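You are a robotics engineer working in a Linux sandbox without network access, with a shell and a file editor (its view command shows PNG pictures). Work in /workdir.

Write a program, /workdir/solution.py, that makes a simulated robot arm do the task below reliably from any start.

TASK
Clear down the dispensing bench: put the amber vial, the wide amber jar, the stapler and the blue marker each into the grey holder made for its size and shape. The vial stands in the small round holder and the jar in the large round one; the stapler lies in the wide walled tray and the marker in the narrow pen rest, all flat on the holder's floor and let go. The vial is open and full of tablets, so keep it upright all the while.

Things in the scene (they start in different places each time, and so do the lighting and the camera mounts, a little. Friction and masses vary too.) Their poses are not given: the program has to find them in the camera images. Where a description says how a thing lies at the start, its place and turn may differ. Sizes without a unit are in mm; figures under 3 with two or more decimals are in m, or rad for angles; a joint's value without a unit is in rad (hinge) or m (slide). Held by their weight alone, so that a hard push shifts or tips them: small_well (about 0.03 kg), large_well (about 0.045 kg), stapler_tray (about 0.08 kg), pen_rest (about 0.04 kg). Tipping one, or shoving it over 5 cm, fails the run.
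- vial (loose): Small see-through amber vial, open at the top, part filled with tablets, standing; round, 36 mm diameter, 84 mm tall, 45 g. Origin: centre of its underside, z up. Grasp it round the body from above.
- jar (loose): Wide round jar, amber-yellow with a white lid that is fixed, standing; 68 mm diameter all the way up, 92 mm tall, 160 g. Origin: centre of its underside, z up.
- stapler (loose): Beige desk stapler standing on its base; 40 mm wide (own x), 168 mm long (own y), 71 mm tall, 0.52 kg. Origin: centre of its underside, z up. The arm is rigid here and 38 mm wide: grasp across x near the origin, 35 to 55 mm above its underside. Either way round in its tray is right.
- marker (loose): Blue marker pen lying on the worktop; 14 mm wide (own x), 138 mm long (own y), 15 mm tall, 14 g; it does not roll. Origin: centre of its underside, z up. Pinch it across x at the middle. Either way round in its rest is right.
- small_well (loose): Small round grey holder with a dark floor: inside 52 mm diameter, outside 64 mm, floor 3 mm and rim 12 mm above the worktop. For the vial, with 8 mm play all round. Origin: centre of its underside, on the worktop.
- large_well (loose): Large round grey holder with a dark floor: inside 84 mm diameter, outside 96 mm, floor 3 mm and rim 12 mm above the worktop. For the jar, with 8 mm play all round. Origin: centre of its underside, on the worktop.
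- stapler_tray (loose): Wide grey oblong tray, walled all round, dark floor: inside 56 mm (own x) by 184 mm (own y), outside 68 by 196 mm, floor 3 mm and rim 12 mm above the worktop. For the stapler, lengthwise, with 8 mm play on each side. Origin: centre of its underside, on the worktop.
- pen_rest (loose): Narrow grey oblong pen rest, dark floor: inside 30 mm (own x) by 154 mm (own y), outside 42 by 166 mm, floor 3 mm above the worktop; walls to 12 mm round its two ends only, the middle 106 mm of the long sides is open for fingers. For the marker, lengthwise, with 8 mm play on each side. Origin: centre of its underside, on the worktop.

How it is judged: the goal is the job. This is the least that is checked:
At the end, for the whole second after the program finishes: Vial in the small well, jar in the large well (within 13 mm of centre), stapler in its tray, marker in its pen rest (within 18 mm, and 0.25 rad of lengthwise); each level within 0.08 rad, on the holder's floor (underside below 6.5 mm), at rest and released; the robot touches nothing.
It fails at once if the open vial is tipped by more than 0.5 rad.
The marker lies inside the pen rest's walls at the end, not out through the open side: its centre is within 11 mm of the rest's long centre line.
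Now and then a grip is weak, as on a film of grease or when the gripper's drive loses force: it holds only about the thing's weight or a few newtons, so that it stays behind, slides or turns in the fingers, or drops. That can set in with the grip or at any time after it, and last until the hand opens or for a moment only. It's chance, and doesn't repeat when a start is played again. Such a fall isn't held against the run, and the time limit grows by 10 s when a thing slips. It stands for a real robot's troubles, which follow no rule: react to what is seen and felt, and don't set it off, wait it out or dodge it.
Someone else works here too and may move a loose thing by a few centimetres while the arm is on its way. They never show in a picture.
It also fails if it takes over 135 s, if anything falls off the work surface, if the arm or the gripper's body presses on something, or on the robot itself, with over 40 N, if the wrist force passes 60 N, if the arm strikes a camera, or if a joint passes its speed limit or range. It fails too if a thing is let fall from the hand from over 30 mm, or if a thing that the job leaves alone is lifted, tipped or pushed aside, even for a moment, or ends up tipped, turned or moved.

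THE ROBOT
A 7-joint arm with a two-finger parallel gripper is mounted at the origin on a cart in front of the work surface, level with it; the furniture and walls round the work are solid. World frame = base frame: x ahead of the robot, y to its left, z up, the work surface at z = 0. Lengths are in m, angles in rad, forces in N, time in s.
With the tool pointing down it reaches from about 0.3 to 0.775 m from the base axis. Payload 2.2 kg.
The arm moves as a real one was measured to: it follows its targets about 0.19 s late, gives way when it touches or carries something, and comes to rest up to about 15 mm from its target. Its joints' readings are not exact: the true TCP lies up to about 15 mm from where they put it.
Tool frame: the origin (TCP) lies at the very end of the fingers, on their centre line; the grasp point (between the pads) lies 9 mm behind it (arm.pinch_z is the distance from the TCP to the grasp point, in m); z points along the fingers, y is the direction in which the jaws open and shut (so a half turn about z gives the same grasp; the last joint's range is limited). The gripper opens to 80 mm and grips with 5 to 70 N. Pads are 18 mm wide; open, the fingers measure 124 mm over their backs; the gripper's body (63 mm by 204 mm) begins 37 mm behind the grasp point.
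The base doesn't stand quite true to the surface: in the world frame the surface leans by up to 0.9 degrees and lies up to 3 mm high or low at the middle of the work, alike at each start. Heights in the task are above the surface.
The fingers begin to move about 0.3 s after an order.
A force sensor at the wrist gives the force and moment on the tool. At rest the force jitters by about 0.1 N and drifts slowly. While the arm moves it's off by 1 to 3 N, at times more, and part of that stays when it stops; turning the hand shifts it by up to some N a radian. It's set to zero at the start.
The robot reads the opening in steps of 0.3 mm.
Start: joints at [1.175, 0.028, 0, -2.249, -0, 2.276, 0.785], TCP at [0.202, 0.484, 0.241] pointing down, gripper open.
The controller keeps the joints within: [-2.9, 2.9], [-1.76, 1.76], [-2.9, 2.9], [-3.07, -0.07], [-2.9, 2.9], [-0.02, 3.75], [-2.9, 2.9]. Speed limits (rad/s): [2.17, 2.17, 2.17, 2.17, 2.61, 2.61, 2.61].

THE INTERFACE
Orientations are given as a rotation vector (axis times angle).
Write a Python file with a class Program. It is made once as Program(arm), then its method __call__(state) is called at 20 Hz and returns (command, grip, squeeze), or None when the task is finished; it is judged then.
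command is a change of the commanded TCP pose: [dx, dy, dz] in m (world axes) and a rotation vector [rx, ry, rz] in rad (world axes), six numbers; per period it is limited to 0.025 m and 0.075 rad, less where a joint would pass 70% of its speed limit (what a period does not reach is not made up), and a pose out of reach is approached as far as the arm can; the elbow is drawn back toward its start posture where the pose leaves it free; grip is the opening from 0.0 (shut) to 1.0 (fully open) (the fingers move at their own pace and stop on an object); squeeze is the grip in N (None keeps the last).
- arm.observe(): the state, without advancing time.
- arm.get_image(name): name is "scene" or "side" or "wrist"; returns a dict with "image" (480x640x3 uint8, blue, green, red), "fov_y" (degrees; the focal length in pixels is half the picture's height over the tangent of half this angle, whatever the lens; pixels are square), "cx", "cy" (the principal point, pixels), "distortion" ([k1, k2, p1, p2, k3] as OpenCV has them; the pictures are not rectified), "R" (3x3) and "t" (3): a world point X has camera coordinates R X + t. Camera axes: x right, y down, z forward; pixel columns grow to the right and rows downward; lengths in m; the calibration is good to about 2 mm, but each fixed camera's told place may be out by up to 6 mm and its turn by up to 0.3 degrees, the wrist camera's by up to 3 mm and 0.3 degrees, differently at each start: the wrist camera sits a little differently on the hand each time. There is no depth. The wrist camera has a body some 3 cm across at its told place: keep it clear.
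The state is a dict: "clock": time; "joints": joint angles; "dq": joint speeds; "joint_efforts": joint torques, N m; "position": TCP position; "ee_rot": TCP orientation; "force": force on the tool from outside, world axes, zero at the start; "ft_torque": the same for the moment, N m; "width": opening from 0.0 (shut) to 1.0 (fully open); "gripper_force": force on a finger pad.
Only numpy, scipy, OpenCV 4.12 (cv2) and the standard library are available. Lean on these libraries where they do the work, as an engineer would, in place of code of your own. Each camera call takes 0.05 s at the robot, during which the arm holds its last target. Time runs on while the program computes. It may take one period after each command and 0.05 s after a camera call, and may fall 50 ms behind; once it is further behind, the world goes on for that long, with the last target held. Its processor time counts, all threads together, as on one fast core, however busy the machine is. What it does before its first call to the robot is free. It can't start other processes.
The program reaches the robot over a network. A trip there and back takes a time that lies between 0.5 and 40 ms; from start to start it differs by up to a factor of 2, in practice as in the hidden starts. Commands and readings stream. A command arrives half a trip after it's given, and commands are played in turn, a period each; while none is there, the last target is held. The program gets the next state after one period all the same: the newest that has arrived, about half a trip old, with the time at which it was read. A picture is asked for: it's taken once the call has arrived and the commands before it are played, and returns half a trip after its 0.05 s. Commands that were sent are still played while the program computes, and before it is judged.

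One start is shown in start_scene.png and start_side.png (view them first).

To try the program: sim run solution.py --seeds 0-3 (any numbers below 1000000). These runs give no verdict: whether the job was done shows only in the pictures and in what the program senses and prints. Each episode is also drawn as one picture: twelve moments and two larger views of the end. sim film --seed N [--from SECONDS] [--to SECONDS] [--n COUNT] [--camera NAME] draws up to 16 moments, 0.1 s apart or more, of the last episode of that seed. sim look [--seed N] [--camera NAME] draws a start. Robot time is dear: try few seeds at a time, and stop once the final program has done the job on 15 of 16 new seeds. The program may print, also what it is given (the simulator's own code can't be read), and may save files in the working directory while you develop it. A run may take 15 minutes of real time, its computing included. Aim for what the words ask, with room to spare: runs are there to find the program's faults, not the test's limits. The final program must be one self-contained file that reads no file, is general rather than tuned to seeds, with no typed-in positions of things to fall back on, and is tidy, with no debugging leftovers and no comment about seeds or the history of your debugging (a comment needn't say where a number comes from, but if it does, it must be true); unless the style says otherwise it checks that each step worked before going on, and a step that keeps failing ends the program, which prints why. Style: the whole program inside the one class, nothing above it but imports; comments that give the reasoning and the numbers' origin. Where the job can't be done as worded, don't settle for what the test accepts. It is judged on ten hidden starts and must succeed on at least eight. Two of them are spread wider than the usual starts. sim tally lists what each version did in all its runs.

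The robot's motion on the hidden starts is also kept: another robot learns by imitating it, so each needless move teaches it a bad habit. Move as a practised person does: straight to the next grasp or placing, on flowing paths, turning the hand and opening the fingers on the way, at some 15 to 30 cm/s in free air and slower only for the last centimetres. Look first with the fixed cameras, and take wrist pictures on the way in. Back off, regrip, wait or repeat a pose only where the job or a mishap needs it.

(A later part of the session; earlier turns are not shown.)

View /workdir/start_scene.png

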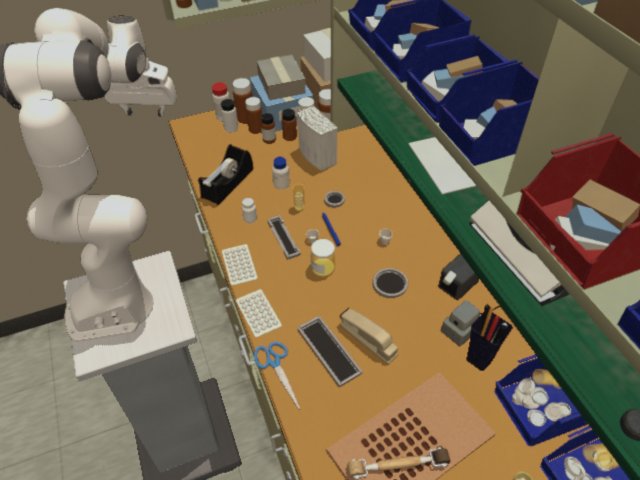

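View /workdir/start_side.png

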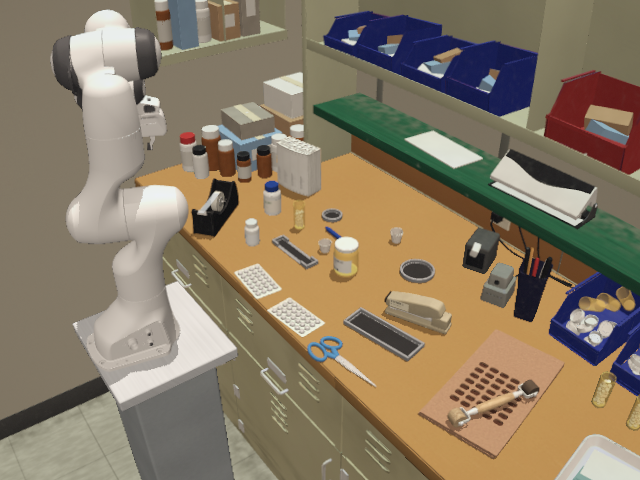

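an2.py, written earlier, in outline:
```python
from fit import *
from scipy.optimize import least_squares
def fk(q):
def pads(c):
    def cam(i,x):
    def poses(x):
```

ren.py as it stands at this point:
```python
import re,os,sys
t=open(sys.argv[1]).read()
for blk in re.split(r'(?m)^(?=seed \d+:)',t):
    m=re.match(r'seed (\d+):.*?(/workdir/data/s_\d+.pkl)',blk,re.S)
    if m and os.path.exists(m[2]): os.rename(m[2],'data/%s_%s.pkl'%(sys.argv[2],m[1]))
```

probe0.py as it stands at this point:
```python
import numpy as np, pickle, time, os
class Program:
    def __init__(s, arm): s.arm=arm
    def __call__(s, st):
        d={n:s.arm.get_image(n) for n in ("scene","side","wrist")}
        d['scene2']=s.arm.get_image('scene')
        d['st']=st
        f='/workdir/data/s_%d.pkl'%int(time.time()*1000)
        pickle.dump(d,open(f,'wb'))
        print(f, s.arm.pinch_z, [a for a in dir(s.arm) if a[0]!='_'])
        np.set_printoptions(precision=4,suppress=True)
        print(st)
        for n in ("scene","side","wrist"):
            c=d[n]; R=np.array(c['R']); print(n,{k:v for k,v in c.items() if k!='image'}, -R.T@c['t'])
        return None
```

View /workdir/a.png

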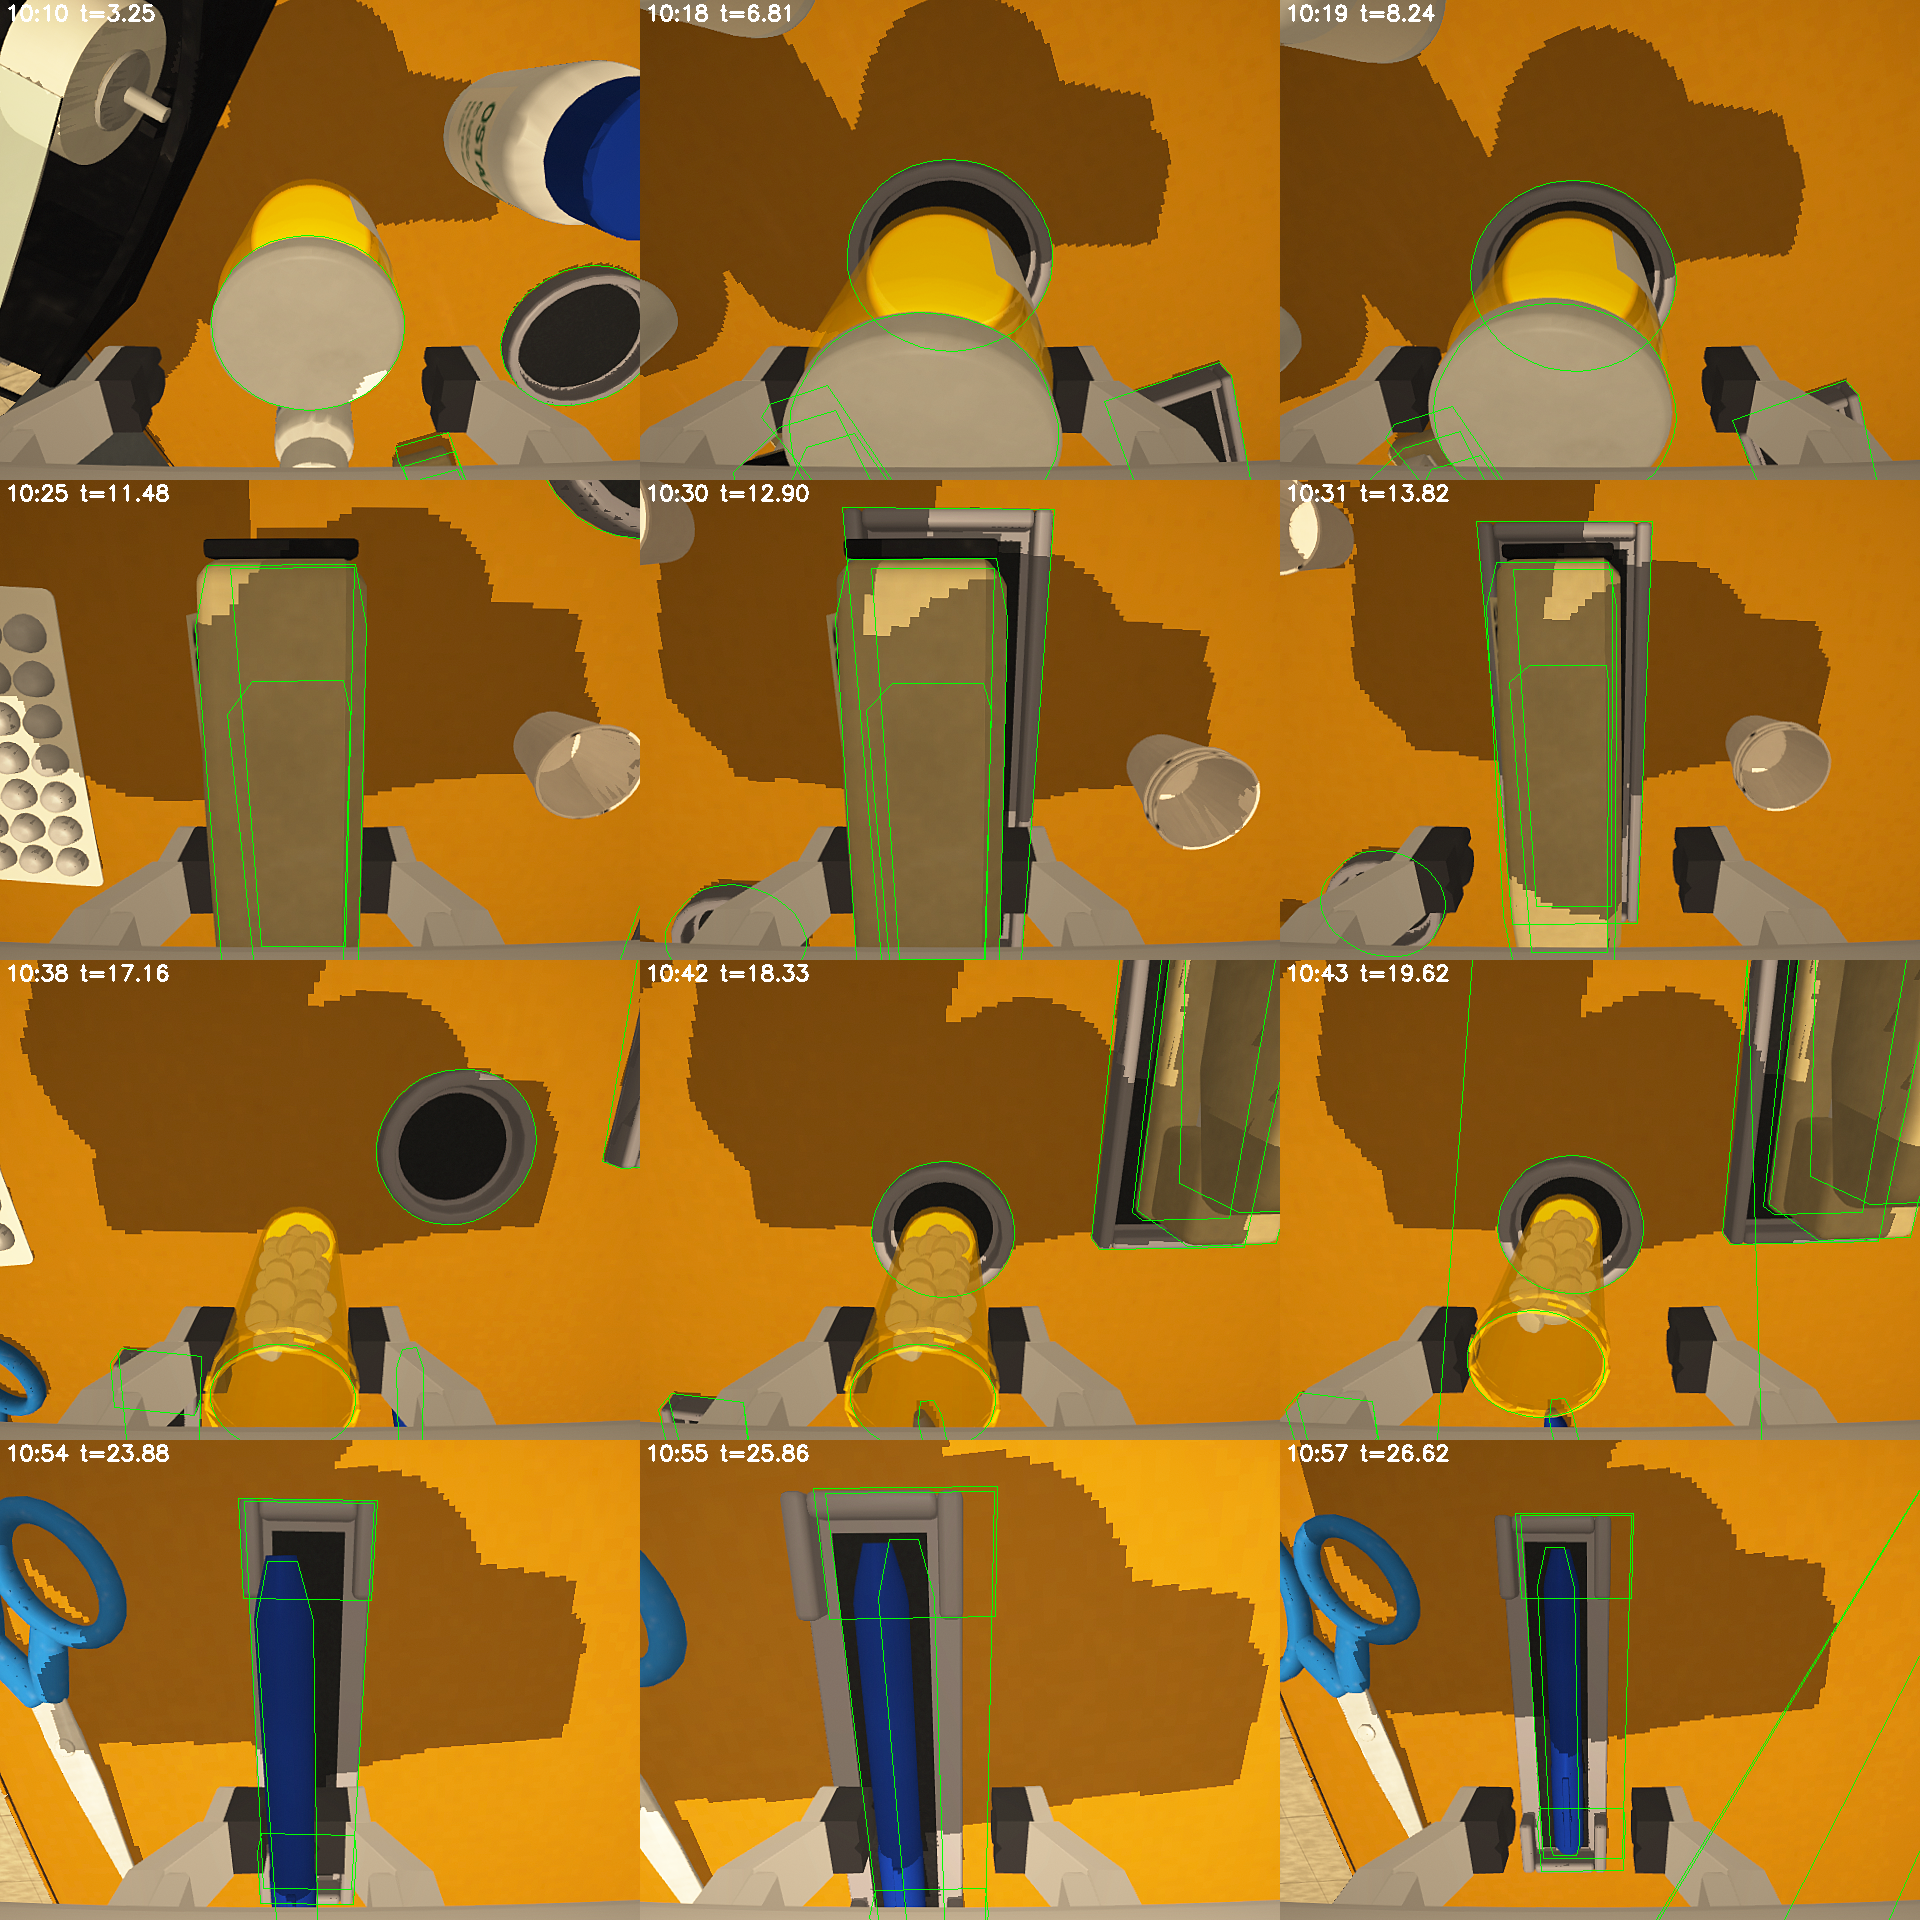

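```bash
cd /workdir; cat > an4.py <<'E'
from an2 import *
np.set_printoptions(precision=3,suppress=True,linewidth=200)
S=[]
for s in (10,20,23):
    L=pickle.load(open(f'data/hover_{s}.pkl/main','rb'))['log'][1:]
    t=np.array([l[0]['clock'] for l in L]); q=np.array([l[0]['joints'] for l in L]); dq=np.array([l[0]['dq'] for l in L])
    X=np.array([np.r_[l[0]['position'],(Ro.from_rotvec(l[0]['ee_rot'])*Ro.from_euler('x',np.pi)).as_euler('zyx')[::-1]] for l in L])
    C=np.array([np.r_[l[1],.0015,-.0007,l[2]] for l in L]); tc=np.r_[t[1:]-.05,t[-1]]
    J=[]
    for a,x in zip(q,X):
        F=fk(a); J.append(np.c_[np.cross(F[:,:3,2],x[:3]-F[:,:3,3]),F[:,:3,2]].T)
    S.append((t,tc,C,X,np.array(J),dq,np.gradient(dq,t,axis=0),q))
def E(tau): return np.vstack([np.array([np.interp(t-tau,tc,c) for c in C.T]).T-X for t,tc,C,X,*_ in S])
J,dq,ddq=(np.concatenate([s[k] for s in S]) for k in (4,5,6)); W=np.array([1,1,1,.2,.2,.1])*1000
mv=lambda A,v: np.einsum('nij,nj->ni',A,v)
def A(x): return (E(x[0])-mv(J,x[1]*dq+x[2]*ddq))*W
def B(x): return (E(x[0])-mv(J,x[1:8]*dq+x[8:15]*np.tanh(dq/x[15])+x[16:23]*ddq))*W
def Cc(x):
    Kx=np.repeat([750,x[1]],3); Km=np.diag(x[2:9])+J.transpose(0,2,1)@(Kx[:,None]*J)
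    tq=x[9:16]*dq+x[16:23]*np.tanh(dq/x[23])+mv(J.transpose(0,2,1),np.repeat(x[24:26],3)*mv(J,dq)+np.repeat([x[26],0],3)*mv(J,ddq))+x[27:34]*ddq
    return (E(x[0])-mv(J@np.linalg.inv(Km),tq))*W
for f,x0 in ((A,[.1,.15,.01]),(B,[.1]+[.15]*7+[.005]*7+[.01]+[.01]*7),(Cc,[.1,15,40,30,50,25,35,25,10,4,6,5,5,3,2,1]+[.7]*7+[.01,37,2,3]+[.3]*7)):
    r=least_squares(lambda x:f(x).ravel(),x0,x_scale=np.abs(x0),max_nfev=60); print(r.x,f(r.x).std(0))
E
python3 an4.py
```

```text
[0.159 0.163 0.013] [4.591 2.643 2.708 1.526 2.626 1.077]
[ 0.171  0.097  0.169  0.086  0.178  0.104  0.218  0.116  0.001  0.004  0.003  0.004  0.018  0.011  0.01   0.011  0.006  0.01   0.003  0.007 -0.004  0.006  0.001] [3.268 1.744 2.77  1.284 1.919 0.739]
[  0.159  18.371  52.827 152.845  21.156  49.936  61.858 149.484  31.946   8.137  32.967   2.406  13.657  10.531  17.385   4.067   1.474   2.522   1.286   1.807   1.302   3.454   0.672   0.008
  66.739   2.046   7.945  -0.221   3.023  -1.506  -0.046   0.246   0.306  -0.061] [2.045 1.356 1.403 1.204 1.397 0.72 ]
```

```bash
cd /workdir; cat > probe3.py <<'E'
import numpy as np, pickle, time, os
from scipy.spatial.transform import Rotation as Ro
class Program:
    def __init__(s,arm): s.arm=arm; s.g=s.run(); s.log=[]
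    def __call__(s,st):
        s.st=st
        return next(s.g,None)
    def run(s):
        R=Ro.from_rotvec(s.st['ee_rot']).as_matrix(); p=np.r_[s.st['position'],np.arctan2(R[1,0],R[0,0])]; c=p.copy()
        sm=lambda u:(lambda v:v*v*(3-2*v))(np.clip(u,0,1))
        for g in ([.45,.15,1.2],[.64,0,1.6],[.42,-.05,1.7],[.6,-.35,1.3],[.41,-.34,1.8],[.55,-.15,.9],[.62,.15,1.6],[.5,-.3,1.5],[.5,-.3,1.5],[.63,-.1,1.9],[.45,.05,1.5]):
            g=np.r_[g[:2],.11,g[2]]; T=1.8+np.linalg.norm((g-p)[:2])/.25
            for t in np.arange(.05,T+.7,.05):
                q=p+(g-p)*sm((t-.35)/(T-1.1)); q[2]+=.08*(sm(t/.8)-sm((t-T+1.3)/1.3))*(1 if p[2]<.2 else .6)
                s.log.append((s.st,q[:3],q[3])); d=q-c; c=q
                yield np.r_[d[:3],0,0,d[3]],1,None
            p=g
        f='/workdir/data/s_%d.pkl'%int(time.time()*1000); os.mkdir(f)
        pickle.dump(dict(log=s.log),open(f+'/main','wb')); print(f)
E
sim run probe3.py --seeds 10 | tee out1.txt; python3 ren.py out1.txt id
sed -i "s/for s in (10,20,23):/for s in (10,):/; s/hover_/id_/; /^for f,x0 in/,\$d" an4.py; cat >> an4.py <<'E'
def Dd(x):
    Kx=np.repeat([750,x[1]],3); Km=np.diag(x[2:9])+J.transpose(0,2,1)@(Kx[:,None]*J)
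    tq=x[9:16]*dq+x[16:23]*np.tanh(dq/x[23])+mv(J.transpose(0,2,1),np.repeat(x[24:26],3)*mv(J,dq)+np.repeat([x[26],0],3)*mv(J,ddq))+x[27:34]*ddq
    return (E(x[0])-mv(J@np.linalg.inv(Km),tq))*W
for f,x0 in ((A,[.1,.15,.01]),(B,[.1]+[.15]*7+[.005]*7+[.01]+[.01]*7),(Cc,[.1,15,40,30,50,25,35,25,10,4,6,5,5,3,2,1]+[.7]*7+[.01,37,2,3]+[.3]*4+[.05]*3)):
    x0=np.array(x0); r=least_squares(lambda x:np.r_[f(x0*np.exp(x)).ravel(),3*x],0*x0,max_nfev=60); x=x0*np.exp(r.x); print(x,f(x).std(0),abs(f(x)).max(0))
E
python3 an4.py
```

```text
seed 10: ran (40.17 s)
  peaks (forces smoothed over 0.04 s; joint_speed as a share of its limit): {'wrist_N': 1.26, 'joint_speed': 0.47}
  printed:
    /workdir/data/s_1799218422414.pkl
seed 10 drawn, picture: /workdir/pics/film_35_10.png
1 run
[0.238 0.051 0.004] [5.435 3.65  3.265 2.091 2.825 1.097] [12.202 12.202  7.346  5.471  6.244  2.64 ]
[0.229 0.015 0.114 0.028 0.108 0.094 0.136 0.047 0.003 0.001 0.002 0.003 0.014 0.014 0.012 0.009 0.003 0.002 0.002 0.001 0.004 0.001 0.001] [3.213 1.678 2.679 1.575 1.645 0.844] [7.286 4.768 7.273 4.845 4.925 2.361]
[  0.186  12.761  40.417 181.25   88.692  41.26   65.56  148.044   6.879   4.993  31.61   18.032  10.715   5.65   10.827   0.702   0.983   2.597   0.997   1.331   1.535   3.486   0.247   0.008
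  35.355   1.127   5.422   0.212   1.853   0.181   0.11    0.05    0.052   0.024] [2.276 1.333 1.444 1.235 1.276 0.695] [5.93  3.429 4.109 4.665 4.405 2.061]
```

```bash
cd /workdir; sed '/^def Dd/,$d' an4.py > an5.py; cat >> util.py <<'E'
def plot(t,rows,f='a.png',w=1900,h=220):
    out=[]
    for r in rows:
        im=np.full((h,w,3),255,'u1'); cv2.line(im,(0,h//2),(w,h//2),(0,0,0))
        for k in (.25,.75,0): cv2.line(im,(0,int(h*k)),(w,int(h*k)),(200,200,200))
        for y,c in zip(r,[(0,0,255),(255,0,0),(0,160,0),(0,160,160)]):
            cv2.polylines(im,[np.int32(np.c_[(t-t[0])/(t[-1]-t[0])*w,h/2-y*h/2])],False,c,1,cv2.LINE_AA)
        out.append(im)
    cv2.imwrite(f,np.vstack(out))
E
python3 - <<'E'
from an5 import *
e=mv(np.linalg.pinv(J),E(.24)); t=S[0][0]; n=480
plot(t[:n],[[e[:n,j]/.05,dq[:n,j]/.6] for j in range(7)])
E
```

View /workdir/a.png

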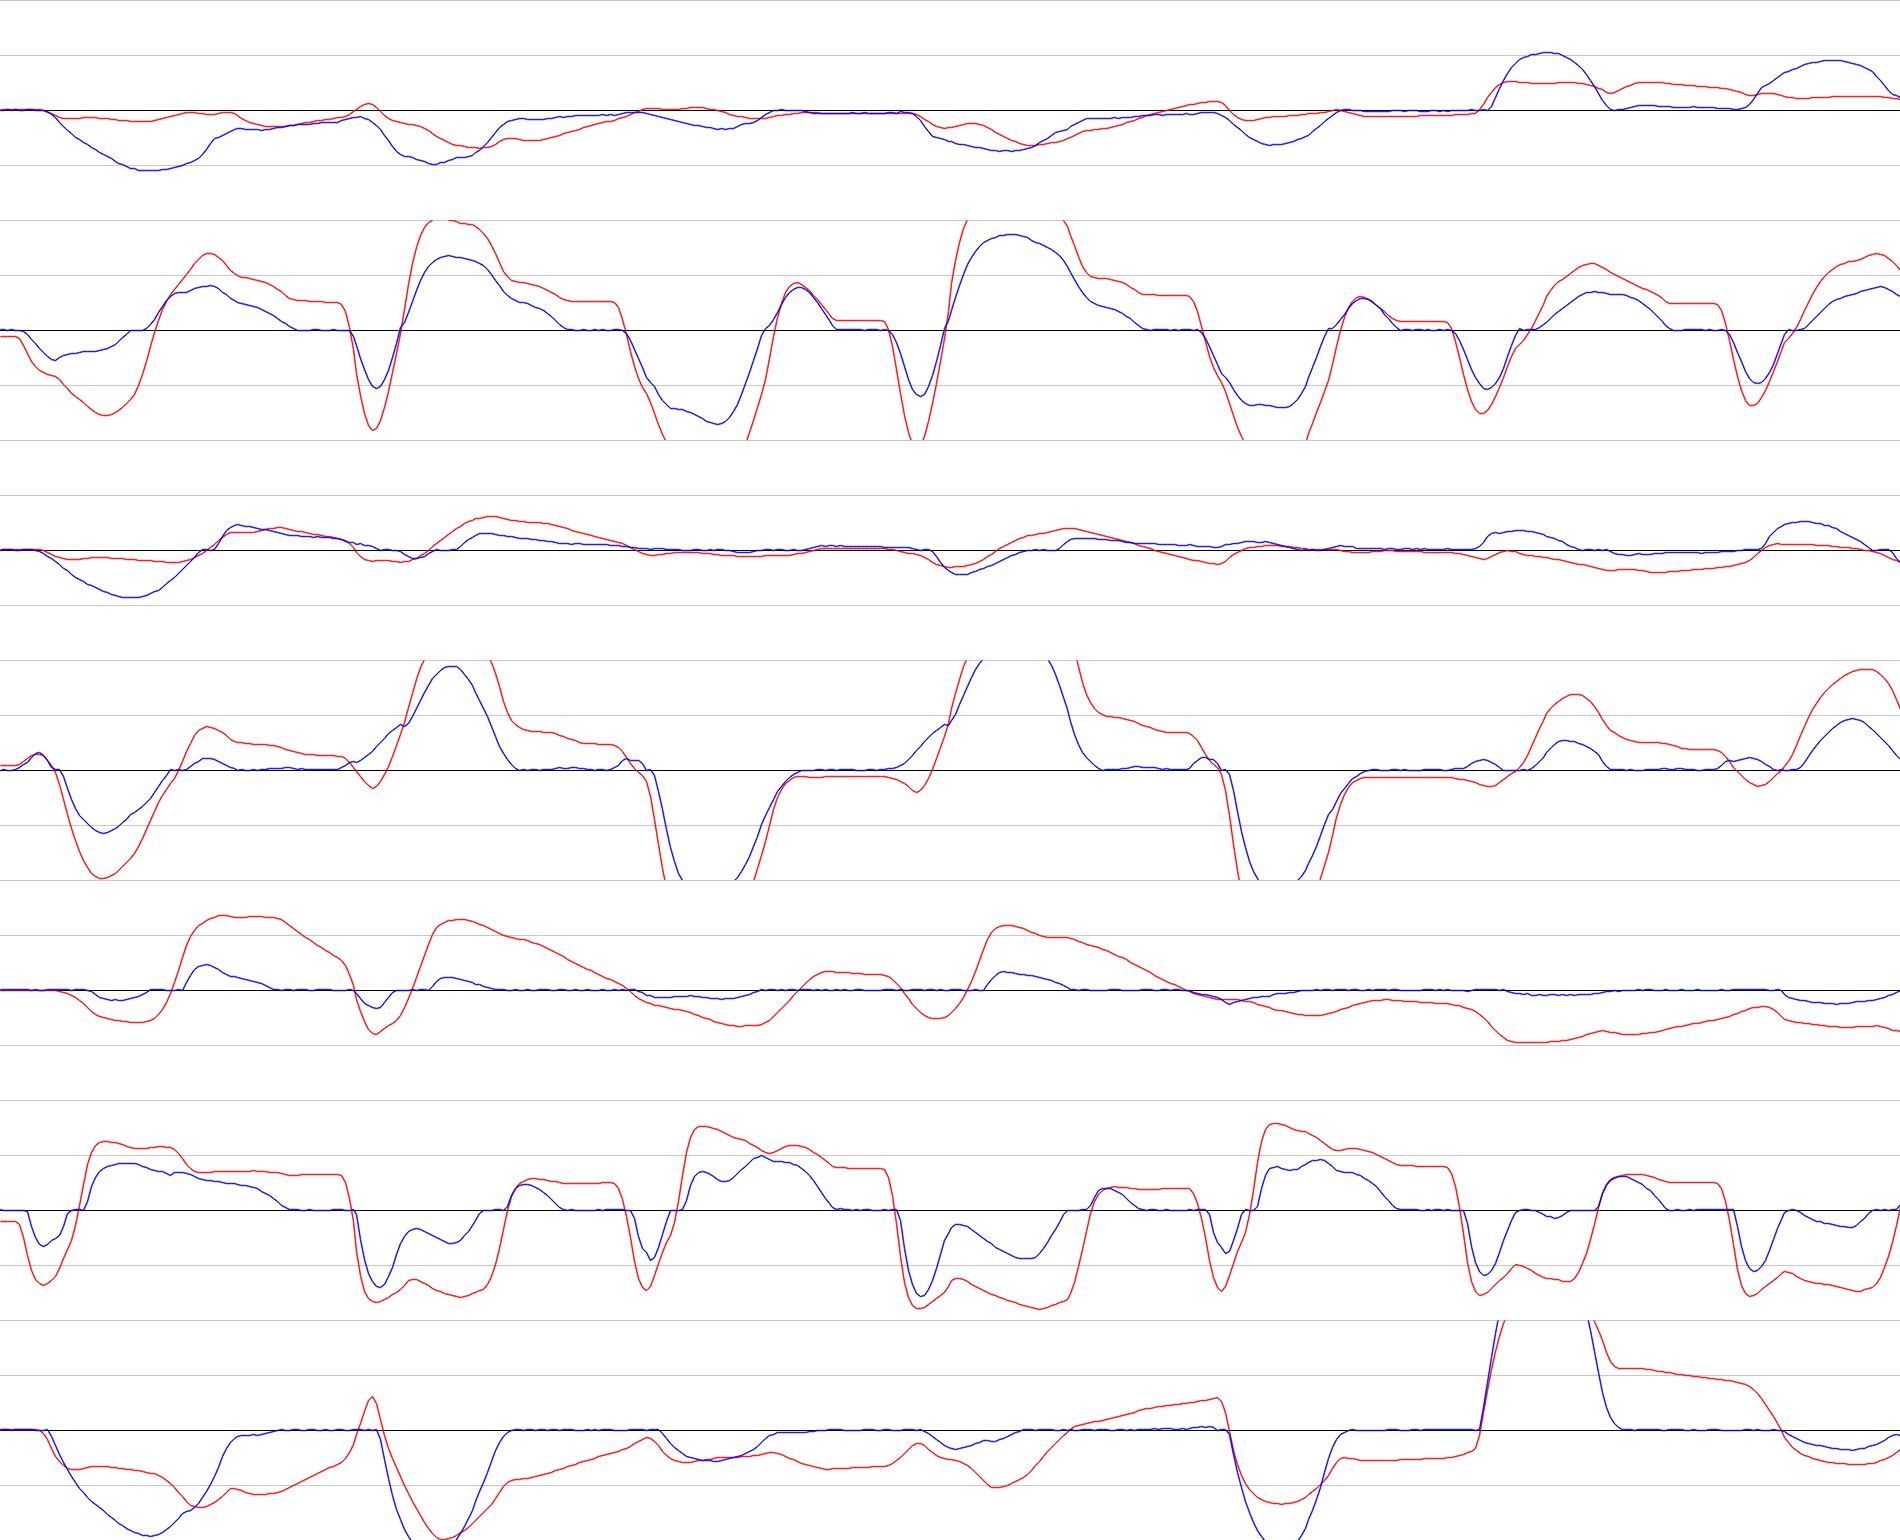

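```bash
cd /workdir; python3 - <<'E'
from an5 import *
dq=mv(np.linalg.pinv(J),mv(J,dq)); ddq=np.gradient(dq,.05,axis=0); X=S[0][3]
def dahl(d):
    s=np.zeros(7);o=[]
    for v in dq: s=np.clip(s+v*.05/d,-1,1);o.append(s)
    return np.array(o)
JT=J.transpose(0,2,1)
for d in (.001,.003):
  s=dahl(d)
  def B(x): return (E(x[0])-mv(J,x[1:8]*dq+x[8:15]*s+x[15]*ddq))*W
  def C(x):
    Km=np.diag([40,30,50,25,35,25,10])+JT@(np.repeat(x[1:3],3)[:,None]*J)
    tq=x[3:10]*dq+x[10:17]*s+mv(JT,np.repeat(x[17:19],3)*mv(J,dq)+np.repeat([x[19],0],3)*mv(J,ddq))
    return (E(x[0])-mv(J@np.linalg.inv(Km),tq))*W
  def D(x):
    Km=np.diag(x[20:27])+JT@(np.repeat(x[1:3],3)[:,None]*J)
    tq=x[3:10]*dq+x[10:17]*s+mv(JT,np.repeat(x[17:19],3)*mv(J,dq)+np.repeat([x[19],0],3)*mv(J,ddq))+x[27:]*ddq
    return (E(x[0])-mv(J@np.linalg.inv(Km),tq))*W
  c0=[.16,750,15,4,6,5,5,3,2,1]+[.7]*7+[37,2,4]
  for f,x0 in ((B,[.16]+[.15]*7+[.005]*7+[.01]),(C,c0),(D,c0+[40,30,50,25,35,25,10]+[.5]*4+[.05]*3)):
    x0=np.array(x0); r=least_squares(lambda x:np.r_[f(x0*np.exp(x)).ravel(),3*x],0*x0,max_nfev=60); x=x0*np.exp(r.x); print(d,x,'\n  ',f(x).std(0),abs(f(x)).max(0),f(x).mean(0))
E
```

```text
0.001 [0.245 0.006 0.091 0.02  0.089 0.219 0.128 0.036 0.002 0.002 0.    0.003 0.006 0.011 0.01  0.001] 
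   [3.064 1.781 2.62  1.387 1.474 0.874] [8.867 5.178 6.469 4.495 5.631 2.981] [-0.6    0.001 -0.047  0.166  0.489 -0.141]
0.001 [  0.233 181.538   5.71    1.143   4.483   3.441   3.901   9.563   1.18    0.563   0.151   0.415   0.091   0.375   0.281   0.584   0.159   1.501   0.199   1.141] 
   [1.896 1.246 1.077 1.254 1.03  0.762] [5.586 3.096 3.794 4.019 4.306 2.671] [-0.928  0.168  0.641  0.091  0.42  -0.138]
0.001 [  0.229 585.964   8.739   2.973  19.795  14.344   6.339  14.067   3.906   0.73    0.476   1.875   0.266   0.844   0.394   2.227   0.173   8.616   0.291   3.015 107.353 145.869 183.667  28.633
  48.637 102.257  10.126   0.364   0.459   0.315   0.056   0.049   0.038   0.018] 
   [1.633 1.271 1.063 1.249 0.976 0.762] [5.186 3.388 3.55  4.031 4.67  2.498] [-1.023  0.129  0.561  0.079  0.423 -0.123]
0.003 [0.246 0.005 0.089 0.017 0.087 0.198 0.128 0.033 0.002 0.002 0.    0.003 0.007 0.01  0.01  0.001] 
   [3.106 1.758 2.59  1.364 1.557 0.843] [8.785 5.498 6.414 4.424 5.242 2.895] [-0.563  0.042 -0.022  0.195  0.51  -0.168]
0.003 [  0.24  188.472   5.481   0.72    4.388   2.74    3.759   8.572   1.175   0.499   0.17    0.4     0.069   0.36    0.338   0.557   0.15    1.02    0.153   1.171] 
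   [1.957 1.221 1.118 1.223 1.044 0.73 ] [5.628 3.315 3.681 3.83  3.915 2.427] [-0.864  0.173  0.636  0.14   0.487 -0.15 ]
0.003 [  0.24  621.111   8.557   2.069  18.435  14.926   5.723   9.814   3.243   0.624   0.806   1.854   0.278   0.815   0.413   2.102   0.172   4.931   0.214   3.199 224.468 145.714 378.682  26.188
  39.216 100.559  10.567   0.456   0.344   0.369   0.052   0.053   0.046   0.017] 
   [1.696 1.25  1.092 1.208 0.996 0.745] [5.247 3.392 3.363 4.011 4.116 2.319] [-0.939  0.139  0.578  0.123  0.485 -0.134]
```

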